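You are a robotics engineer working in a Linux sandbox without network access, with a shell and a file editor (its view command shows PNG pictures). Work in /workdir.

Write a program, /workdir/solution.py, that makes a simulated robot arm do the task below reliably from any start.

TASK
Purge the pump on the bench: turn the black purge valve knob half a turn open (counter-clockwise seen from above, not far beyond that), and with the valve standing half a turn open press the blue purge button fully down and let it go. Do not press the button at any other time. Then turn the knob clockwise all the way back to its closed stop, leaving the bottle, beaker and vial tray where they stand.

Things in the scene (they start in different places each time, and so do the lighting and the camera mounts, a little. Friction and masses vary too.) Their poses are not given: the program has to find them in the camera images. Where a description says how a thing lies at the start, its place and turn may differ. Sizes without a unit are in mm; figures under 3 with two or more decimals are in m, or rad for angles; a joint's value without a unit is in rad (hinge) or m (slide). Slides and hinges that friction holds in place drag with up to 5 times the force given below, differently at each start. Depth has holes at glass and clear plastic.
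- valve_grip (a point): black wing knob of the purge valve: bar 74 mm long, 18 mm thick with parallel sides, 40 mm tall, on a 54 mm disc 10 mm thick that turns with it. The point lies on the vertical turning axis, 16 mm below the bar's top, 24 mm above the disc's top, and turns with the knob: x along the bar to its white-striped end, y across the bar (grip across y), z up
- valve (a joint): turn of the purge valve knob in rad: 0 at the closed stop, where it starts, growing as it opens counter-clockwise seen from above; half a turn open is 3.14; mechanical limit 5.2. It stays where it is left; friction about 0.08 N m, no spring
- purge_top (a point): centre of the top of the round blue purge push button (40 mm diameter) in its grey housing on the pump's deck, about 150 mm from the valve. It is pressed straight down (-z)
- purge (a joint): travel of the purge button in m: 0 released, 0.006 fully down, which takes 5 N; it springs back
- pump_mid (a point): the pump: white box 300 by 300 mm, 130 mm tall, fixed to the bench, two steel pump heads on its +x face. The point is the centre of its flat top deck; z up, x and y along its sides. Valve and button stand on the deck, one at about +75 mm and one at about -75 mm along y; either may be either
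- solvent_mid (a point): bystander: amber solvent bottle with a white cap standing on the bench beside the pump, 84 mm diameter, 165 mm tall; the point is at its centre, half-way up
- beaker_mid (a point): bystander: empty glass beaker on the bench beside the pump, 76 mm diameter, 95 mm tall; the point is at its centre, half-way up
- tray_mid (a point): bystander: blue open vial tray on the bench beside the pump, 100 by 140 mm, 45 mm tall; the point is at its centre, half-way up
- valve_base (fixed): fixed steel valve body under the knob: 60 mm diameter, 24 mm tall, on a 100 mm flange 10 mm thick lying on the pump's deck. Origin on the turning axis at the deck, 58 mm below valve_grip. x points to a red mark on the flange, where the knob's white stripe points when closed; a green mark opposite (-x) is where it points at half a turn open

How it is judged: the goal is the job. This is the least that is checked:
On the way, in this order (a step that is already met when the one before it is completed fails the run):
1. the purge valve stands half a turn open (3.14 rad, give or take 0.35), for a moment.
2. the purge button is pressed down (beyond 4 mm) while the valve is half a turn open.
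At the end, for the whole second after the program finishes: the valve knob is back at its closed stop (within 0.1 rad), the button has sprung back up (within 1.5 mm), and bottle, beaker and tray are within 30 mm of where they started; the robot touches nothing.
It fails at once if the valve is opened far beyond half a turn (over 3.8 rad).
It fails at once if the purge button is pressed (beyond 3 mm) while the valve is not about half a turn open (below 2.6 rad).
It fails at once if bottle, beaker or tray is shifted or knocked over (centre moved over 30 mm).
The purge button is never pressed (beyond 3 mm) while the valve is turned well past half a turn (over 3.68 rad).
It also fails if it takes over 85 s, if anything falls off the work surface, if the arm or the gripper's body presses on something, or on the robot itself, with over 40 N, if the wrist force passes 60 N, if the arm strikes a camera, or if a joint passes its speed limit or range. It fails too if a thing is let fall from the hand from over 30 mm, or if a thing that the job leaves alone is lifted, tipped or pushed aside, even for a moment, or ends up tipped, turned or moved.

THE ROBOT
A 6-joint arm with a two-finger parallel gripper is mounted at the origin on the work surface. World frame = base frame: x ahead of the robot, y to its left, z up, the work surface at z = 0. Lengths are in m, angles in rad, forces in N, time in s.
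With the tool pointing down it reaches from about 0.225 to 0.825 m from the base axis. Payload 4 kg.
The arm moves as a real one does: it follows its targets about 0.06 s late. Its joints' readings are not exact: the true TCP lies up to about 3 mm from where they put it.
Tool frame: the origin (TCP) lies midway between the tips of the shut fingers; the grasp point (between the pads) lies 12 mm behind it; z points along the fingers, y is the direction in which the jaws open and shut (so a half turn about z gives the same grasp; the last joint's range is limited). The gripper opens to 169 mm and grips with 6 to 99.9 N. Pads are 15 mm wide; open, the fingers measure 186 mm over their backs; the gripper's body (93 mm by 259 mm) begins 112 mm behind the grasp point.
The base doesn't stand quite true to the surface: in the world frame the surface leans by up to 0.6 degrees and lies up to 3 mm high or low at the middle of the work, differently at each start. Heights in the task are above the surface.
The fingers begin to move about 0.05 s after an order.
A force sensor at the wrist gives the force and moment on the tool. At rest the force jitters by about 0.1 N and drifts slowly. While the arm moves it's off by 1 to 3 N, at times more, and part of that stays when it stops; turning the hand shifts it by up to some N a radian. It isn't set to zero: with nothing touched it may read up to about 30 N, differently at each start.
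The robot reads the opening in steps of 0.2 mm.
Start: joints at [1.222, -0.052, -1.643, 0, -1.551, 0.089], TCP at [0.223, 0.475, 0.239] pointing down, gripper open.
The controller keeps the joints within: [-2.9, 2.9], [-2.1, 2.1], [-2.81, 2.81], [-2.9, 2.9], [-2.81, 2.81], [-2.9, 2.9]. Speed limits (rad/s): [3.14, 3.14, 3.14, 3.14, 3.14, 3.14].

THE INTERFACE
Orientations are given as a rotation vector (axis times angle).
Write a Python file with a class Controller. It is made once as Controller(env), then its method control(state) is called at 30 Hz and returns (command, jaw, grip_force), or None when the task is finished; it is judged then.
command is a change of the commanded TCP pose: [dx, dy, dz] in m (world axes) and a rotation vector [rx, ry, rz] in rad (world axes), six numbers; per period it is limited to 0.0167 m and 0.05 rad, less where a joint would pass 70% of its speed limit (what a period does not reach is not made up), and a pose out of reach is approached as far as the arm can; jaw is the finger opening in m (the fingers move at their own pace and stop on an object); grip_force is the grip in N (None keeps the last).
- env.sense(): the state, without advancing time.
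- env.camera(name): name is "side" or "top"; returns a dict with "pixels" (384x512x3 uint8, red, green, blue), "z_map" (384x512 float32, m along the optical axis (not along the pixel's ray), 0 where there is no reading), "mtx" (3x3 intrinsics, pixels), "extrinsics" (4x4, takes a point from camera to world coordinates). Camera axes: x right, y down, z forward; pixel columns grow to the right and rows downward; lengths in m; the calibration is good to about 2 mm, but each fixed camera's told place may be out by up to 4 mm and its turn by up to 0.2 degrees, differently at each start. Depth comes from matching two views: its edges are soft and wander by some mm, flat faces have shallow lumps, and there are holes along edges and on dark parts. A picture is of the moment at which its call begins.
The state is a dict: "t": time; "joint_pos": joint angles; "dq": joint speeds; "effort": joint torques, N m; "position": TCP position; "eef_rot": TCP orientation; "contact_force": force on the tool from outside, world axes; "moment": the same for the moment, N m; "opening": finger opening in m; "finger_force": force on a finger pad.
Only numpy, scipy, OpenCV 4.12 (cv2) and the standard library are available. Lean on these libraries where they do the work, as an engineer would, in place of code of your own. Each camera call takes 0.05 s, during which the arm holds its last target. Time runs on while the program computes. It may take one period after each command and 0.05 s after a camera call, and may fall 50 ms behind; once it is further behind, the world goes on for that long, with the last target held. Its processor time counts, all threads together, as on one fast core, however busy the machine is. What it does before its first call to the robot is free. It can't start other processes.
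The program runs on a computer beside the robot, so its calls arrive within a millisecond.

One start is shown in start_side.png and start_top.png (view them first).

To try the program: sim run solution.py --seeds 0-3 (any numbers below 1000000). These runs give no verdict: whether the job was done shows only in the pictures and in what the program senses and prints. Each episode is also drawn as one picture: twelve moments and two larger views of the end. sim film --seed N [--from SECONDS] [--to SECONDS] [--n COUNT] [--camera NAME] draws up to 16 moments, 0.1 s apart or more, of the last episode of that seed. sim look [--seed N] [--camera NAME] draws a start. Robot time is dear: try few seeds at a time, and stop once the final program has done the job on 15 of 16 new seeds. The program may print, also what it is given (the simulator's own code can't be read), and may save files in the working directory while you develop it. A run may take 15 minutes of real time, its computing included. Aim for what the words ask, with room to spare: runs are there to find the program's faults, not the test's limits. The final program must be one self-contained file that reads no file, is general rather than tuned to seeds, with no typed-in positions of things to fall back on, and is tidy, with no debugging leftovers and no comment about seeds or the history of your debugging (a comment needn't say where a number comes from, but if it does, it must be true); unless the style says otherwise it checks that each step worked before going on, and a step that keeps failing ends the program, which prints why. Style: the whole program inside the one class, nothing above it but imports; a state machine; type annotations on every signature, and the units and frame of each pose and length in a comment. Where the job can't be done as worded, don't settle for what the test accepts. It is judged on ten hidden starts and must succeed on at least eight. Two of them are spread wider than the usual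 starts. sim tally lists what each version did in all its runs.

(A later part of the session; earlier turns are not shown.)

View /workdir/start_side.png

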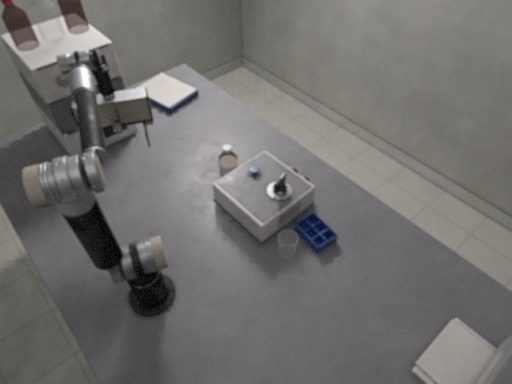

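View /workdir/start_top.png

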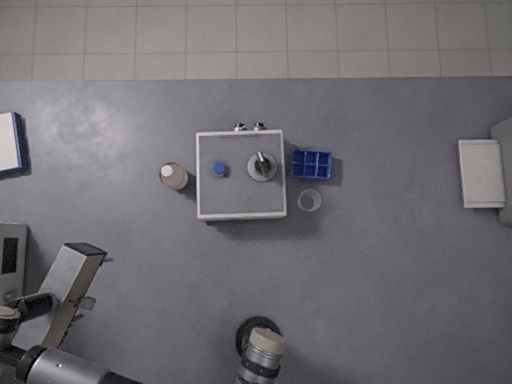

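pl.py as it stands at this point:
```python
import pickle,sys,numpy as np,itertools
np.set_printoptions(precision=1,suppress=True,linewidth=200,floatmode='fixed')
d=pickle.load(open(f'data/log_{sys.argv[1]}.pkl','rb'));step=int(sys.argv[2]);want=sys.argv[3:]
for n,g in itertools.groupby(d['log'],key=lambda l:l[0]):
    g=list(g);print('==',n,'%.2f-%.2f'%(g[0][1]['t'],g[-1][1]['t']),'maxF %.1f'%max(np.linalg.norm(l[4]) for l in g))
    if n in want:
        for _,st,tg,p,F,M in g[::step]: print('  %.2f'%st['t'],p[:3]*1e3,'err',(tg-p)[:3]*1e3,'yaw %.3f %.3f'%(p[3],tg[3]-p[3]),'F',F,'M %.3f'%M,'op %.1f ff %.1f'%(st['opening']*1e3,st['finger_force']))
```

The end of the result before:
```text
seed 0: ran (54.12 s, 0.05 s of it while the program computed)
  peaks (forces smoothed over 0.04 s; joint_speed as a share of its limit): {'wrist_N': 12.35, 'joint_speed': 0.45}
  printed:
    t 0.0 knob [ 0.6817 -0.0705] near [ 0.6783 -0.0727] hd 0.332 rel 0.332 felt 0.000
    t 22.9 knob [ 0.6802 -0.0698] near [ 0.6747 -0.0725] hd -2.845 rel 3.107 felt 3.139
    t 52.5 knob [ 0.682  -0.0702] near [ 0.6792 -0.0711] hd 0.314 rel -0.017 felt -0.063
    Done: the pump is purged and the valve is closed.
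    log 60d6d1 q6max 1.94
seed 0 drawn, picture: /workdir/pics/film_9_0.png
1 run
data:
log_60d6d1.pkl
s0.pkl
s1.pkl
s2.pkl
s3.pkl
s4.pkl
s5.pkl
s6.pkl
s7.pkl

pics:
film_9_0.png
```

```bash
cd /workdir; python3 pl.py 60d6d1 5 grip clamp turn relax; python3 pl.py 60d6d1 2 seek_stop find_button push hold | grep -v '^== [trlgcp][^u]'
```

View /workdir/pics/film_9_0.png

```text
== survey 0.00-0.00 maxF 0.0
== plan_stroke 0.33-0.33 maxF 0.2
== travel 0.37-3.20 maxF 2.4
== lower 3.23-4.37 maxF 1.5
== grip 4.40-5.40 maxF 3.8
  4.40 [682.6 -71.5 180.2] err [-0.8  1.1 -1.2] yaw 0.332 -0.000 F [-0.1  0.0  0.6] M -0.001 op 55.9 ff 0.0
  4.57 [682.6 -71.5 180.2] err [-0.9  1.1 -1.3] yaw 0.332 -0.000 F [ 0.2 -0.1  0.5] M -0.014 op 51.0 ff 0.0
  4.73 [682.6 -71.5 180.2] err [-0.9  1.1 -1.2] yaw 0.332 -0.000 F [ 0.2 -0.1  0.6] M -0.000 op 41.8 ff 0.0
  4.90 [682.6 -71.5 180.2] err [-0.9  1.1 -1.3] yaw 0.332 -0.000 F [ 0.1 -0.0  0.6] M -0.010 op 32.6 ff 0.0
  5.07 [682.6 -71.5 180.2] err [-0.9  1.0 -1.3] yaw 0.332 -0.000 F [ 0.1 -0.1  0.6] M -0.008 op 23.2 ff 0.0
  5.23 [682.2 -70.5 180.2] err [-0.4  0.1 -1.2] yaw 0.326 0.006 F [0.3 2.2 3.1] M -0.121 op 18.4 ff 10.0
  5.40 [682.2 -70.5 180.2] err [-0.4  0.2 -1.2] yaw 0.326 0.006 F [0.2 2.3 2.8] M -0.119 op 18.4 ff 10.0
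== clamp 5.43-6.03 maxF 4.4
  5.43 [682.2 -70.5 180.2] err [-0.4  0.2 -1.2] yaw 0.326 0.006 F [0.3 2.2 2.8] M -0.114 op 18.4 ff 10.0
  5.60 [682.2 -70.4 180.2] err [-0.4  0.3 -1.2] yaw 0.327 0.004 F [0.2 2.2 3.0] M -0.305 op 18.0 ff 34.9
  5.77 [682.2 -70.4 180.2] err [-0.4  0.4 -1.2] yaw 0.329 0.002 F [-0.1  2.7  3.1] M -0.325 op 17.8 ff 59.6
  5.93 [682.2 -70.4 180.2] err [-0.4  0.6 -1.2] yaw 0.330 0.001 F [-0.8  3.3  2.6] M -0.322 op 17.8 ff 69.5
== turn 6.07-8.57 maxF 11.8
  6.07 [682.2 -70.4 180.2] err [-0.5  0.7 -1.2] yaw 0.331 0.004 F [-1.5  3.3  2.2] M -0.318 op 17.8 ff 69.5
  6.23 [682.2 -70.3 180.2] err [-0.5  0.8 -1.2] yaw 0.356 0.038 F [-2.7  3.4  2.1] M -0.349 op 17.8 ff 69.5
  6.40 [682.1 -70.0 180.2] err [-0.7  0.6 -1.2] yaw 0.450 0.068 F [-5.2  5.2  3.7] M -0.378 op 17.8 ff 69.5
  6.57 [681.8 -69.5 180.2] err [-0.7  0.4 -1.2] yaw 0.577 0.064 F [-5.5  5.8  4.6] M -0.395 op 17.8 ff 69.5
  6.73 [681.5 -69.0 180.2] err [-0.6  0.3 -1.2] yaw 0.702 0.064 F [-4.5  6.8  4.6] M -0.405 op 17.8 ff 69.5
  6.90 [681.1 -68.6 180.2] err [-0.5  0.2 -1.2] yaw 0.827 0.062 F [-5.0  7.1  5.2] M -0.405 op 17.8 ff 69.5
  7.07 [680.7 -68.3 180.2] err [-0.3  0.2 -1.2] yaw 0.948 0.062 F [-5.4  7.2  4.8] M -0.417 op 17.8 ff 69.5
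  7.23 [680.3 -67.9 180.2] err [-0.2  0.3 -1.2] yaw 1.066 0.059 F [-5.9  7.6  4.6] M -0.422 op 17.8 ff 69.5
  7.40 [679.9 -67.7 180.2] err [-0.1  0.4 -1.2] yaw 1.182 0.059 F [-6.6  7.1  5.3] M -0.413 op 17.8 ff 69.5
  7.57 [679.4 -67.5 180.2] err [ 0.0  0.5 -1.2] yaw 1.296 0.058 F [-7.0  7.0  4.7] M -0.428 op 17.8 ff 69.5
  7.73 [679.0 -67.3 180.2] err [ 0.1  0.7 -1.2] yaw 1.408 0.057 F [-7.9  6.9  5.1] M -0.427 op 17.8 ff 69.5
  7.90 [678.5 -67.2 180.2] err [ 0.2  0.9 -1.2] yaw 1.519 0.056 F [-8.1  6.5  5.3] M -0.420 op 17.8 ff 69.5
  8.07 [678.0 -67.2 180.2] err [ 0.3  1.2 -1.2] yaw 1.628 0.057 F [-8.7  6.0  5.0] M -0.416 op 17.8 ff 69.5
  8.23 [677.5 -67.2 180.2] err [ 0.3  1.5 -1.2] yaw 1.737 0.056 F [-8.9  5.1  5.4] M -0.416 op 17.8 ff 69.5
  8.40 [677.0 -67.2 180.2] err [ 0.3  1.7 -1.2] yaw 1.840 0.038 F [-8.8  4.0  5.2] M -0.407 op 17.8 ff 69.5
  8.57 [676.8 -67.3 180.2] err [ 0.2  1.9 -1.2] yaw 1.898 0.005 F [-7.2  3.2  4.1] M -0.366 op 17.8 ff 69.5
== relax 8.60-9.00 maxF 8.8
  8.60 [676.7 -67.3 180.2] err [ 0.2  2.0 -1.2] yaw 1.901 0.002 F [-7.1  3.0  4.1] M -0.370 op 17.8 ff 69.5
  8.77 [676.7 -67.3 180.2] err [-0.1  2.1 -1.2] yaw 1.903 -0.000 F [-6.3  3.0  3.9] M -0.368 op 17.8 ff 69.5
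  8.93 [676.7 -67.3 180.2] err [-0.4  2.3 -1.2] yaw 1.903 -0.000 F [-5.8  2.9  3.7] M -0.364 op 17.8 ff 69.5
== release 9.03-9.27 maxF 7.0
== travel 9.30-10.07 maxF 2.0
== plan_stroke 10.10-10.10 maxF 0.6
== travel 10.13-13.73 maxF 2.0
== lower 13.77-14.90 maxF 1.5
== grip 14.93-15.93 maxF 2.7
  14.93 [677.6 -68.3 180.2] err [-0.9  1.1 -1.2] yaw -1.239 -0.000 F [0.1 0.1 0.5] M 0.002 op 55.9 ff 0.0
  15.10 [677.6 -68.3 180.2] err [-0.9  1.1 -1.2] yaw -1.239 -0.000 F [0.2 0.2 0.6] M -0.005 op 51.0 ff 0.0
  15.27 [677.6 -68.3 180.2] err [-0.9  1.1 -1.2] yaw -1.239 -0.000 F [0.1 0.0 0.6] M -0.004 op 41.8 ff 0.0
  15.43 [677.6 -68.3 180.2] err [-0.9  1.1 -1.2] yaw -1.239 -0.000 F [0.1 0.1 0.5] M -0.001 op 32.4 ff 0.0
  15.60 [677.6 -68.3 180.2] err [-0.9  1.1 -1.2] yaw -1.239 -0.000 F [ 0.1 -0.1  0.6] M 0.006 op 23.2 ff 0.0
  15.77 [676.8 -68.5 180.3] err [ 0.0  1.2 -1.3] yaw -1.239 0.000 F [-0.3  0.7  0.5] M -0.117 op 18.2 ff 10.0
  15.93 [676.8 -68.5 180.3] err [-0.0  1.2 -1.3] yaw -1.239 0.000 F [0.0 0.4 0.5] M -0.109 op 18.2 ff 10.0
== clamp 15.97-16.53 maxF 0.7
  15.97 [676.8 -68.5 180.3] err [-0.0  1.2 -1.3] yaw -1.239 0.000 F [-0.0  0.3  0.4] M -0.106 op 18.2 ff 10.0
  16.13 [676.8 -68.5 180.3] err [-0.0  1.2 -1.3] yaw -1.240 0.001 F [-0.2  0.3  0.4] M -0.301 op 18.0 ff 34.9
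  16.30 [676.8 -68.5 180.3] err [ 0.0  1.2 -1.3] yaw -1.240 0.001 F [-0.2  0.3  0.3] M -0.293 op 17.8 ff 59.6
  16.47 [676.8 -68.5 180.3] err [-0.0  1.3 -1.3] yaw -1.240 0.001 F [-0.3  0.3  0.4] M -0.296 op 17.8 ff 69.5
== turn 16.57-18.77 maxF 7.6
  16.57 [676.8 -68.5 180.3] err [-0.0  1.3 -1.3] yaw -1.240 0.004 F [-0.2  0.4  0.4] M -0.293 op 17.8 ff 69.5
  16.73 [676.7 -68.5 180.3] err [ 0.0  1.3 -1.3] yaw -1.216 0.039 F [-0.3  0.6  0.5] M -0.323 op 17.8 ff 69.5
  16.90 [676.4 -68.6 180.2] err [ 0.2  1.5 -1.3] yaw -1.122 0.070 F [-2.0  0.6  1.1] M -0.349 op 17.8 ff 69.5
  17.07 [676.1 -68.8 180.2] err [ 0.3  1.7 -1.3] yaw -0.991 0.072 F [-5.2  0.5  1.9] M -0.360 op 17.8 ff 69.6
  17.23 [675.7 -69.1 180.2] err [ 0.4  2.0 -1.2] yaw -0.858 0.073 F [-5.3  0.8  4.2] M -0.373 op 17.8 ff 69.6
  17.40 [675.4 -69.4 180.2] err [ 0.6  2.4 -1.2] yaw -0.725 0.073 F [-3.5  0.9  3.1] M -0.366 op 17.8 ff 69.6
  17.57 [675.1 -69.7 180.2] err [ 0.7  2.8 -1.2] yaw -0.592 0.074 F [-3.6  1.9  2.7] M -0.390 op 17.8 ff 69.6
  17.73 [674.9 -70.1 180.2] err [ 0.7  3.2 -1.2] yaw -0.460 0.074 F [-3.8  1.4  3.3] M -0.406 op 17.8 ff 69.6
  17.90 [674.7 -70.5 180.2] err [ 0.7  3.7 -1.2] yaw -0.327 0.075 F [-3.2  1.7  3.1] M -0.404 op 17.8 ff 69.5
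  18.07 [674.6 -70.9 180.2] err [ 0.7  4.2 -1.2] yaw -0.194 0.075 F [-3.3  0.8  3.2] M -0.412 op 17.8 ff 69.5
  18.23 [674.5 -71.3 180.2] err [ 0.6  4.6 -1.2] yaw -0.061 0.075 F [-3.3 -1.2  2.5] M -0.427 op 17.8 ff 69.5
  18.40 [674.5 -71.8 180.2] err [ 0.4  4.9 -1.2] yaw 0.073 0.075 F [-2.6 -1.7  2.6] M -0.451 op 17.8 ff 69.5
  18.57 [674.6 -72.2 180.2] err [ 0.2  5.2 -1.2] yaw 0.206 0.068 F [-2.5 -2.2  2.4] M -0.454 op 17.8 ff 69.5
  18.73 [674.7 -72.5 180.2] err [ 0.1  5.4 -1.2] yaw 0.306 0.026 F [-2.0 -2.4  2.0] M -0.443 op 17.8 ff 69.5
== relax 18.80-19.20 maxF 5.0
  18.80 [674.7 -72.6 180.2] err [ 0.0  5.4 -1.2] yaw 0.323 0.009 F [-2.2 -2.1  2.1] M -0.429 op 17.8 ff 69.5
  18.97 [674.7 -72.6 180.2] err [-0.1  5.3 -1.3] yaw 0.328 0.004 F [-2.5 -2.5  1.5] M -0.450 op 17.8 ff 69.5
  19.13 [674.7 -72.5 180.2] err [-0.3  5.1 -1.3] yaw 0.329 0.002 F [-2.3 -4.4  0.4] M -0.448 op 17.8 ff 69.6
== release 19.23-19.47 maxF 6.3
== travel 19.50-20.27 maxF 2.1
== withdraw 20.30-20.30 maxF 0.6
== travel 20.33-22.90 maxF 5.2
== inspect 22.93-22.93 maxF 0.1
== visit_button 23.27-23.27 maxF 0.2
== travel 23.30-25.87 maxF 2.5
== aim 25.90-25.90 maxF 0.4
== travel 25.93-26.73 maxF 3.1
== find_button 26.77-28.00 maxF 1.8
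== push 28.03-29.27 maxF 11.5
== hold 29.30-29.80 maxF 12.2
== release 29.83-29.83 maxF 12.0
== travel 29.87-30.67 maxF 12.1
== plan_stroke 30.70-30.70 maxF 0.5
== travel 30.73-31.80 maxF 3.6
== lower 31.83-32.97 maxF 1.5
== grip 33.00-34.00 maxF 8.1
  33.00 [675.5 -73.5 180.4] err [-0.8  1.0 -1.4] yaw 0.297 -0.000 F [-0.0  0.1  0.5] M -0.011 op 55.9 ff 0.0
  33.17 [675.6 -73.5 180.4] err [-0.9  1.0 -1.4] yaw 0.297 -0.000 F [0.1 0.1 0.5] M -0.006 op 51.0 ff 0.0
  33.33 [675.6 -73.5 180.4] err [-0.9  1.0 -1.4] yaw 0.297 -0.000 F [0.0 0.1 0.5] M -0.007 op 41.8 ff 0.0
  33.50 [675.6 -73.5 180.4] err [-0.9  1.0 -1.4] yaw 0.297 -0.000 F [0.1 0.1 0.7] M -0.008 op 32.6 ff 0.0
  33.67 [675.6 -73.5 180.4] err [-0.9  1.0 -1.4] yaw 0.297 -0.000 F [0.1 0.1 0.7] M -0.007 op 23.2 ff 0.0
  33.83 [675.3 -72.5 180.3] err [-0.7  0.2 -1.3] yaw 0.300 -0.003 F [-2.8  3.9  4.0] M 0.014 op 18.0 ff 10.0
  34.00 [675.3 -72.5 180.3] err [-0.9  0.4 -1.3] yaw 0.299 -0.002 F [-3.0  3.9  3.9] M 0.014 op 18.0 ff 10.0
== clamp 34.03-34.60 maxF 7.5
  34.03 [675.3 -72.5 180.3] err [-0.9  0.4 -1.3] yaw 0.299 -0.002 F [-3.2  4.0  3.8] M 0.029 op 18.0 ff 10.0
  34.20 [675.3 -72.5 180.3] err [-1.1  0.6 -1.3] yaw 0.298 -0.002 F [-2.9  3.1  4.5] M 0.076 op 17.8 ff 35.0
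  34.37 [675.3 -72.5 180.3] err [-1.2  0.7 -1.3] yaw 0.298 -0.001 F [-1.9  2.8  6.5] M 0.122 op 17.7 ff 60.0
  34.53 [675.3 -72.5 180.3] err [-1.2  0.9 -1.3] yaw 0.298 -0.001 F [-1.4  2.5  6.5] M 0.116 op 17.7 ff 70.0
== turn 34.63-36.93 maxF 9.3
  34.63 [675.3 -72.5 180.2] err [-1.3  0.9 -1.3] yaw 0.298 -0.004 F [-1.1  2.4  6.4] M 0.127 op 17.7 ff 70.0
  34.80 [675.3 -72.4 180.3] err [-1.3  1.0 -1.3] yaw 0.275 -0.041 F [-1.2  2.5  6.3] M 0.326 op 17.7 ff 70.0
  34.97 [675.2 -72.2 180.2] err [-1.4  0.9 -1.3] yaw 0.181 -0.071 F [-2.5  2.2  6.7] M 0.332 op 17.7 ff 70.0
  35.13 [675.2 -71.8 180.2] err [-1.5  0.7 -1.3] yaw 0.049 -0.071 F [-2.9  2.5  7.5] M 0.351 op 17.7 ff 70.0
  35.30 [675.2 -71.5 180.2] err [-1.6  0.5 -1.3] yaw -0.081 -0.069 F [-3.7  3.2  7.9] M 0.349 op 17.7 ff 70.0
  35.47 [675.2 -71.2 180.3] err [-1.8  0.3 -1.3] yaw -0.210 -0.072 F [-3.0  3.1  7.3] M 0.369 op 17.7 ff 70.0
  35.63 [675.3 -70.8 180.3] err [-2.0  0.2 -1.3] yaw -0.341 -0.073 F [-1.4  4.0  6.7] M 0.377 op 17.7 ff 70.0
  35.80 [675.4 -70.5 180.3] err [-2.1  0.1 -1.3] yaw -0.474 -0.073 F [0.2 4.1 6.2] M 0.405 op 17.7 ff 70.0
  35.97 [675.6 -70.2 180.3] err [-2.2 -0.0 -1.3] yaw -0.607 -0.073 F [0.7 4.1 6.5] M 0.408 op 17.7 ff 70.0
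  36.13 [675.8 -70.0 180.3] err [-2.4 -0.1 -1.3] yaw -0.740 -0.073 F [0.2 4.3 6.4] M 0.427 op 17.7 ff 70.0
  36.30 [676.0 -69.7 180.3] err [-2.6 -0.1 -1.3] yaw -0.873 -0.074 F [0.8 4.4 6.2] M 0.441 op 17.7 ff 70.0
  36.47 [676.3 -69.5 180.3] err [-2.9 -0.1 -1.3] yaw -1.006 -0.074 F [0.8 4.7 6.4] M 0.455 op 17.7 ff 70.0
  36.63 [676.6 -69.3 180.3] err [-3.1 -0.0 -1.3] yaw -1.139 -0.073 F [2.0 4.4 6.1] M 0.470 op 17.7 ff 70.0
  36.80 [676.8 -69.2 180.3] err [-3.1  0.0 -1.3] yaw -1.265 -0.049 F [4.9 3.8 3.4] M 0.469 op 17.7 ff 70.0
== relax 36.97-37.37 maxF 6.4
  36.97 [677.0 -69.1 180.3] err [-3.1  0.2 -1.3] yaw -1.325 -0.007 F [3.1 3.7 4.2] M 0.441 op 17.7 ff 70.0
  37.13 [677.0 -69.1 180.3] err [-3.0  0.3 -1.3] yaw -1.328 -0.003 F [2.2 3.1 4.3] M 0.445 op 17.7 ff 70.0
  37.30 [677.0 -69.1 180.3] err [-2.9  0.5 -1.3] yaw -1.329 -0.003 F [2.5 3.1 4.2] M 0.452 op 17.7 ff 70.0
== release 37.40-37.63 maxF 5.6
== travel 37.67-38.43 maxF 2.2
== plan_stroke 38.47-38.47 maxF 1.0
== travel 38.50-42.10 maxF 2.2
== lower 42.13-43.27 maxF 1.2
== grip 43.30-44.30 maxF 3.0
  43.30 [677.9 -70.1 180.2] err [-0.8  1.0 -1.2] yaw 1.813 -0.000 F [ 0.0 -0.1  0.6] M -0.005 op 55.9 ff 0.0
  43.47 [677.9 -70.1 180.2] err [-0.9  1.0 -1.2] yaw 1.813 -0.000 F [0.1 0.1 0.3] M -0.005 op 51.0 ff 0.0
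  43.63 [677.9 -70.1 180.2] err [-0.9  1.0 -1.2] yaw 1.813 -0.000 F [-0.0 -0.0  0.4] M -0.007 op 41.8 ff 0.0
  43.80 [677.9 -70.1 180.2] err [-0.9  1.0 -1.2] yaw 1.813 -0.000 F [-0.1  0.1  0.5] M -0.005 op 32.6 ff 0.0
  43.97 [677.9 -70.1 180.2] err [-0.9  1.0 -1.2] yaw 1.813 -0.000 F [-0.1  0.1  0.5] M -0.008 op 23.2 ff 0.0
  44.13 [677.5 -70.1 180.2] err [-0.5  1.0 -1.2] yaw 1.813 -0.000 F [-0.1 -1.0  0.6] M 0.037 op 18.0 ff 10.0
  44.30 [677.5 -70.2 180.2] err [-0.5  1.0 -1.2] yaw 1.813 -0.000 F [-0.2 -0.4  0.4] M 0.048 op 18.0 ff 10.0
== clamp 44.33-44.90 maxF 2.2
  44.33 [677.5 -70.2 180.2] err [-0.5  1.0 -1.2] yaw 1.813 -0.000 F [-0.3 -0.4  0.4] M 0.044 op 18.0 ff 10.0
  44.50 [677.5 -70.2 180.2] err [-0.5  1.0 -1.2] yaw 1.813 -0.000 F [-0.6 -0.3  0.6] M 0.045 op 17.8 ff 35.0
  44.67 [677.5 -70.2 180.2] err [-0.6  1.0 -1.2] yaw 1.813 -0.000 F [-1.1 -0.2  0.8] M 0.053 op 17.7 ff 60.0
  44.83 [677.5 -70.2 180.2] err [-0.7  1.0 -1.2] yaw 1.813 -0.000 F [-1.6 -0.2  0.9] M 0.049 op 17.7 ff 70.0
== turn 44.93-46.83 maxF 4.0
  44.93 [677.5 -70.2 180.2] err [-0.8  1.0 -1.2] yaw 1.813 -0.003 F [-1.9 -0.0  1.0] M 0.049 op 17.7 ff 70.0
  45.10 [677.6 -70.1 180.2] err [-0.9  1.0 -1.2] yaw 1.790 -0.040 F [-2.5 -0.7  2.7] M 0.315 op 17.7 ff 70.1
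  45.27 [677.7 -70.1 180.2] err [-1.1  0.9 -1.2] yaw 1.696 -0.070 F [-1.7 -0.3  2.7] M 0.316 op 17.7 ff 70.1
  45.43 [677.9 -70.1 180.2] err [-1.4  0.9 -1.2] yaw 1.563 -0.071 F [-1.0 -0.8  2.2] M 0.323 op 17.7 ff 70.1
  45.60 [678.0 -70.1 180.2] err [-1.6  0.9 -1.2] yaw 1.430 -0.071 F [-0.2 -0.3  2.0] M 0.319 op 17.7 ff 70.1
  45.77 [678.2 -70.2 180.2] err [-1.7  0.9 -1.2] yaw 1.296 -0.070 F [0.2 0.2 2.3] M 0.315 op 17.7 ff 70.1
  45.93 [678.4 -70.3 180.2] err [-1.9  1.0 -1.2] yaw 1.163 -0.070 F [0.8 0.3 1.9] M 0.325 op 17.7 ff 70.1
  46.10 [678.6 -70.3 180.2] err [-2.0  1.1 -1.2] yaw 1.029 -0.070 F [ 1.2 -0.1  1.5] M 0.318 op 17.7 ff 70.1
  46.27 [678.7 -70.4 180.2] err [-2.0  1.1 -1.2] yaw 0.896 -0.070 F [ 1.9 -0.5  1.0] M 0.325 op 17.7 ff 70.1
  46.43 [678.8 -70.6 180.2] err [-2.1  1.2 -1.2] yaw 0.762 -0.070 F [ 2.1 -0.1 -0.1] M 0.331 op 17.7 ff 70.1
  46.60 [679.0 -70.7 180.2] err [-2.1  1.4 -1.3] yaw 0.629 -0.068 F [ 2.3 -1.4  0.2] M 0.338 op 17.7 ff 70.1
  46.77 [679.1 -70.8 180.2] err [-2.1  1.4 -1.3] yaw 0.516 -0.031 F [ 1.7 -0.9 -0.1] M 0.328 op 17.7 ff 70.1
== seek_stop 46.87-48.30 maxF 6.3
== relax 48.33-48.70 maxF 4.4
  48.33 [679.2 -71.1 180.2] err [-0.2  1.1 -1.3] yaw 0.273 -0.006 F [ 2.9 -2.0 -2.7] M 0.861 op 17.7 ff 70.4
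  48.50 [679.2 -71.1 180.2] err [-0.1  1.0 -1.3] yaw 0.270 -0.003 F [ 1.7 -2.3 -2.8] M 1.090 op 17.7 ff 70.7
  48.67 [679.2 -71.1 180.3] err [-0.1  0.9 -1.3] yaw 0.269 -0.002 F [ 1.2 -2.2 -3.1] M 1.136 op 17.7 ff 70.7
== release 48.73-48.97 maxF 4.3
== travel 49.00-49.77 maxF 2.2
== withdraw 49.80-49.80 maxF 0.9
== travel 49.83-52.43 maxF 2.7
== inspect 52.47-52.47 maxF 0.0
== survey 0.00-0.00 maxF 0.0
== turn 6.07-8.57 maxF 11.8
== turn 16.57-18.77 maxF 7.6
== withdraw 20.30-20.30 maxF 0.6
== inspect 22.93-22.93 maxF 0.1
== visit_button 23.27-23.27 maxF 0.2
== aim 25.90-25.90 maxF 0.4
== find_button 26.77-28.00 maxF 1.8
  26.77 [712.2  76.8 166.5] err [-0.9  1.0 -1.9] yaw 0.332 -0.000 F [ 0.1 -0.1 -0.4] M -0.008 op 0.6 ff 0.0
  26.83 [712.3  76.7 166.6] err [-1.0  1.0 -2.6] yaw 0.332 -0.000 F [-0.2  0.0  0.1] M 0.009 op 0.6 ff 0.0
  26.90 [712.6  76.7 166.3] err [-1.3  1.0 -3.0] yaw 0.332 -0.000 F [ 0.0  0.0 -0.3] M 0.001 op 0.6 ff 0.0
  26.97 [712.6  76.7 165.7] err [-1.3  1.0 -3.1] yaw 0.332 -0.000 F [-0.1  0.1 -0.2] M 0.007 op 0.6 ff 0.0
  27.03 [712.5  76.7 164.9] err [-1.2  1.1 -2.9] yaw 0.332 -0.000 F [ 0.0 -0.0 -0.1] M 0.008 op 0.6 ff 0.0
  27.10 [712.5  76.6 164.1] err [-1.1  1.1 -2.8] yaw 0.332 -0.000 F [ 0.3  0.1 -0.4] M 0.004 op 0.6 ff 0.0
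  27.17 [712.4  76.6 163.3] err [-1.1  1.1 -2.6] yaw 0.332 -0.000 F [-0.0  0.1 -0.3] M -0.002 op 0.6 ff 0.0
  27.23 [712.4  76.6 162.5] err [-1.0  1.1 -2.5] yaw 0.332 -0.000 F [ 0.1  0.2 -0.5] M -0.004 op 0.6 ff 0.0
  27.30 [712.4  76.6 161.8] err [-1.0  1.1 -2.5] yaw 0.332 -0.000 F [ 0.2  0.1 -0.6] M 0.007 op 0.6 ff 0.0
  27.37 [712.3  76.6 161.1] err [-1.0  1.1 -2.4] yaw 0.332 -0.000 F [ 0.1  0.1 -0.5] M 0.001 op 0.6 ff 0.0
  27.43 [712.3  76.6 160.4] err [-1.0  1.1 -2.4] yaw 0.332 -0.000 F [ 0.1  0.1 -0.2] M 0.008 op 0.6 ff 0.0
  27.50 [712.3  76.6 159.7] err [-1.0  1.1 -2.4] yaw 0.332 -0.000 F [ 0.1  0.3 -0.1] M 0.006 op 0.6 ff 0.0
  27.57 [712.3  76.6 159.0] err [-1.0  1.1 -2.4] yaw 0.332 -0.000 F [ 0.0  0.2 -0.2] M 0.002 op 0.6 ff 0.0
  27.63 [712.3  76.6 158.3] err [-1.0  1.1 -2.4] yaw 0.332 -0.000 F [-0.1  0.2 -0.2] M 0.007 op 0.6 ff 0.0
  27.70 [712.3  76.6 157.7] err [-1.0  1.1 -2.4] yaw 0.332 -0.000 F [-0.0  0.1 -0.4] M 0.009 op 0.6 ff 0.0
  27.77 [712.3  76.6 157.0] err [-1.0  1.1 -2.4] yaw 0.332 -0.000 F [-0.0  0.2 -0.2] M 0.006 op 0.6 ff 0.0
  27.83 [712.3  76.6 156.3] err [-1.0  1.1 -2.4] yaw 0.332 -0.000 F [-0.2  0.2 -0.3] M 0.009 op 0.6 ff 0.0
  27.90 [712.3  76.6 155.9] err [-1.0  1.1 -2.6] yaw 0.332 -0.000 F [-0.1  0.1  1.3] M 0.004 op 0.6 ff 0.7
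  27.97 [712.3  76.6 155.4] err [-1.0  1.1 -2.8] yaw 0.332 -0.000 F [-0.2  0.1  1.4] M 0.009 op 0.6 ff 0.9
== push 28.03-29.27 maxF 11.5
  28.03 [712.3  76.6 154.9] err [-1.0  1.1 -2.4] yaw 0.332 -0.000 F [-0.1  0.4  1.9] M 0.003 op 0.6 ff 1.0
  28.10 [712.3  76.6 154.5] err [-1.0  1.1 -2.4] yaw 0.332 -0.000 F [-0.0  0.3  2.1] M 0.008 op 0.6 ff 1.1
  28.17 [712.3  76.6 154.2] err [-1.0  1.1 -2.4] yaw 0.332 -0.000 F [-0.0  0.5  2.2] M -0.001 op 0.6 ff 1.2
  28.23 [712.3  76.6 153.9] err [-1.0  1.1 -2.4] yaw 0.332 -0.000 F [-0.2  0.4  2.2] M -0.002 op 0.6 ff 1.3
  28.30 [712.3  76.6 153.5] err [-1.0  1.1 -2.4] yaw 0.332 -0.000 F [-0.2  0.5  2.6] M -0.002 op 0.6 ff 1.4
  28.37 [712.3  76.6 153.1] err [-1.0  1.1 -2.3] yaw 0.332 -0.000 F [-0.2  0.5  2.9] M -0.002 op 0.6 ff 1.5
  28.43 [712.3  76.6 152.8] err [-1.0  1.1 -2.3] yaw 0.332 -0.000 F [-0.2  0.5  3.0] M 0.003 op 0.6 ff 1.6
  28.50 [712.3  76.6 152.4] err [-1.0  1.1 -2.3] yaw 0.332 -0.000 F [-0.2  0.4  3.2] M -0.004 op 0.6 ff 1.7
  28.57 [712.3  76.6 152.1] err [-1.0  1.1 -2.3] yaw 0.332 -0.000 F [-0.0  0.4  3.3] M -0.000 op 0.6 ff 1.8
  28.63 [712.3  76.6 151.7] err [-1.0  1.1 -2.3] yaw 0.332 -0.000 F [0.0 0.6 3.5] M -0.002 op 0.6 ff 1.9
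  28.70 [712.3  76.6 151.4] err [-1.0  1.1 -2.2] yaw 0.332 -0.000 F [0.0 0.6 3.9] M 0.004 op 0.6 ff 2.0
  28.77 [712.3  76.6 151.1] err [-1.0  1.1 -2.2] yaw 0.332 -0.000 F [-0.1  0.6  4.0] M 0.003 op 0.6 ff 2.1
  28.83 [712.3  76.6 150.7] err [-1.0  1.1 -2.2] yaw 0.332 -0.000 F [-0.1  0.7  4.1] M -0.000 op 0.6 ff 2.2
  28.90 [712.3  76.6 150.4] err [-1.0  1.1 -2.2] yaw 0.332 -0.000 F [-0.2  0.7  4.4] M 0.001 op 0.6 ff 2.3
  28.97 [712.3  76.6 150.1] err [-1.0  1.1 -2.3] yaw 0.332 -0.000 F [-0.0  0.9  6.1] M 0.004 op 0.6 ff 3.4
  29.03 [712.3  76.6 150.0] err [-1.0  1.1 -2.6] yaw 0.332 -0.000 F [-0.2  0.9  7.0] M 0.011 op 0.6 ff 3.6
  29.10 [712.3  76.6 150.0] err [-1.0  1.1 -2.9] yaw 0.332 -0.000 F [-0.2  0.9  8.0] M 0.003 op 0.6 ff 4.0
  29.17 [712.3  76.6 150.0] err [-1.0  1.1 -3.2] yaw 0.332 -0.000 F [-0.2  0.9  9.3] M -0.004 op 0.6 ff 4.8
  29.23 [712.4  76.6 149.9] err [-1.0  1.1 -3.5] yaw 0.332 -0.000 F [-0.6  1.0 10.7] M 0.001 op 0.6 ff 5.5
== hold 29.30-29.80 maxF 12.2
  29.30 [712.4  76.6 149.9] err [-1.0  1.1 -3.4] yaw 0.332 -0.000 F [-0.9  1.1 11.9] M 0.000 op 0.6 ff 6.1
  29.37 [712.4  76.6 149.9] err [-1.0  1.1 -3.4] yaw 0.332 -0.000 F [-1.0  1.1 12.0] M 0.005 op 0.6 ff 6.1
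  29.43 [712.4  76.6 149.9] err [-1.0  1.1 -3.4] yaw 0.332 -0.000 F [-1.0  1.0 12.1] M 0.017 op 0.6 ff 6.1
  29.50 [712.4  76.6 149.9] err [-1.0  1.1 -3.4] yaw 0.332 -0.000 F [-1.0  1.2 12.1] M 0.004 op 0.6 ff 6.1
  29.57 [712.4  76.6 149.9] err [-1.0  1.1 -3.4] yaw 0.332 -0.000 F [-1.0  1.0 12.0] M 0.006 op 0.6 ff 6.1
  29.63 [712.4  76.6 149.9] err [-1.0  1.1 -3.4] yaw 0.332 -0.000 F [-1.0  1.0 12.0] M 0.005 op 0.6 ff 6.1
  29.70 [712.4  76.6 149.9] err [-1.0  1.1 -3.4] yaw 0.332 -0.000 F [-1.0  1.0 11.9] M 0.008 op 0.6 ff 6.1
  29.77 [712.4  76.6 149.9] err [-1.0  1.1 -3.4] yaw 0.332 -0.000 F [-1.0  1.1 11.9] M 0.010 op 0.6 ff 6.1
== turn 34.63-36.93 maxF 9.3
== turn 44.93-46.83 maxF 4.0
== seek_stop 46.87-48.30 maxF 6.3
  46.87 [679.1 -70.9 180.2] err [-2.1  1.5 -1.3] yaw 0.485 -0.009 F [ 2.1 -0.7 -0.7] M 0.326 op 17.7 ff 70.1
  46.93 [679.1 -70.9 180.2] err [-2.0  1.4 -1.3] yaw 0.478 -0.012 F [ 2.1 -0.8 -1.0] M 0.330 op 17.7 ff 70.1
  47.00 [679.1 -70.9 180.3] err [-2.0  1.4 -1.3] yaw 0.469 -0.012 F [ 2.0 -1.0 -1.7] M 0.341 op 17.7 ff 70.1
  47.07 [679.1 -70.9 180.2] err [-1.9  1.4 -1.3] yaw 0.459 -0.012 F [ 2.7 -1.2 -1.5] M 0.327 op 17.7 ff 70.1
  47.13 [679.1 -70.9 180.2] err [-1.8  1.4 -1.3] yaw 0.449 -0.012 F [ 3.9 -1.2 -0.4] M 0.348 op 17.7 ff 70.1
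  47.20 [679.1 -70.9 180.2] err [-1.7  1.4 -1.3] yaw 0.439 -0.013 F [ 4.6 -1.5 -1.0] M 0.339 op 17.7 ff 70.1
  47.27 [679.1 -70.9 180.2] err [-1.7  1.4 -1.3] yaw 0.429 -0.013 F [ 4.9 -1.3 -1.2] M 0.344 op 17.7 ff 70.1
  47.33 [679.1 -71.0 180.2] err [-1.5  1.4 -1.3] yaw 0.419 -0.012 F [ 5.4 -1.5 -1.3] M 0.345 op 17.7 ff 70.1
  47.40 [679.1 -71.0 180.2] err [-1.4  1.3 -1.3] yaw 0.409 -0.012 F [ 5.5 -1.4 -1.6] M 0.344 op 17.7 ff 70.1
  47.47 [679.1 -71.0 180.2] err [-1.3  1.3 -1.3] yaw 0.399 -0.012 F [ 5.4 -1.5 -2.0] M 0.346 op 17.7 ff 70.1
  47.53 [679.1 -71.0 180.3] err [-1.2  1.3 -1.3] yaw 0.389 -0.012 F [ 5.6 -1.8 -2.3] M 0.350 op 17.7 ff 70.1
  47.60 [679.1 -71.0 180.2] err [-1.1  1.3 -1.3] yaw 0.379 -0.013 F [ 5.6 -1.7 -2.3] M 0.348 op 17.7 ff 70.1
  47.67 [679.1 -71.0 180.2] err [-1.0  1.3 -1.3] yaw 0.369 -0.013 F [ 5.5 -1.7 -2.4] M 0.347 op 17.7 ff 70.1
  47.73 [679.1 -71.0 180.3] err [-0.9  1.3 -1.3] yaw 0.359 -0.012 F [ 5.3 -1.5 -2.5] M 0.354 op 17.7 ff 70.1
  47.80 [679.1 -71.1 180.3] err [-0.8  1.2 -1.3] yaw 0.349 -0.012 F [ 5.3 -1.6 -2.6] M 0.352 op 17.7 ff 70.1
  47.87 [679.1 -71.1 180.3] err [-0.7  1.2 -1.3] yaw 0.339 -0.012 F [ 5.4 -1.5 -2.8] M 0.352 op 17.7 ff 70.1
  47.93 [679.1 -71.1 180.3] err [-0.6  1.2 -1.3] yaw 0.329 -0.012 F [ 5.3 -1.3 -2.7] M 0.349 op 17.7 ff 70.1
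  48.00 [679.1 -71.1 180.3] err [-0.5  1.2 -1.3] yaw 0.319 -0.012 F [ 4.7 -1.4 -2.7] M 0.346 op 17.7 ff 70.1
  48.07 [679.1 -71.1 180.3] err [-0.5  1.2 -1.3] yaw 0.309 -0.012 F [ 4.5 -1.3 -2.9] M 0.344 op 17.7 ff 70.1
  48.13 [679.1 -71.1 180.3] err [-0.4  1.2 -1.3] yaw 0.299 -0.013 F [ 3.9 -1.6 -2.8] M 0.352 op 17.7 ff 70.1
  48.20 [679.2 -71.1 180.2] err [-0.3  1.1 -1.3] yaw 0.289 -0.013 F [ 3.7 -1.4 -2.8] M 0.350 op 17.7 ff 70.1
  48.27 [679.2 -71.2 180.2] err [-0.3  1.1 -1.3] yaw 0.279 -0.013 F [ 3.1 -1.4 -2.7] M 0.381 op 17.7 ff 70.1
== withdraw 49.80-49.80 maxF 0.9
== inspect 52.47-52.47 maxF 0.0
```

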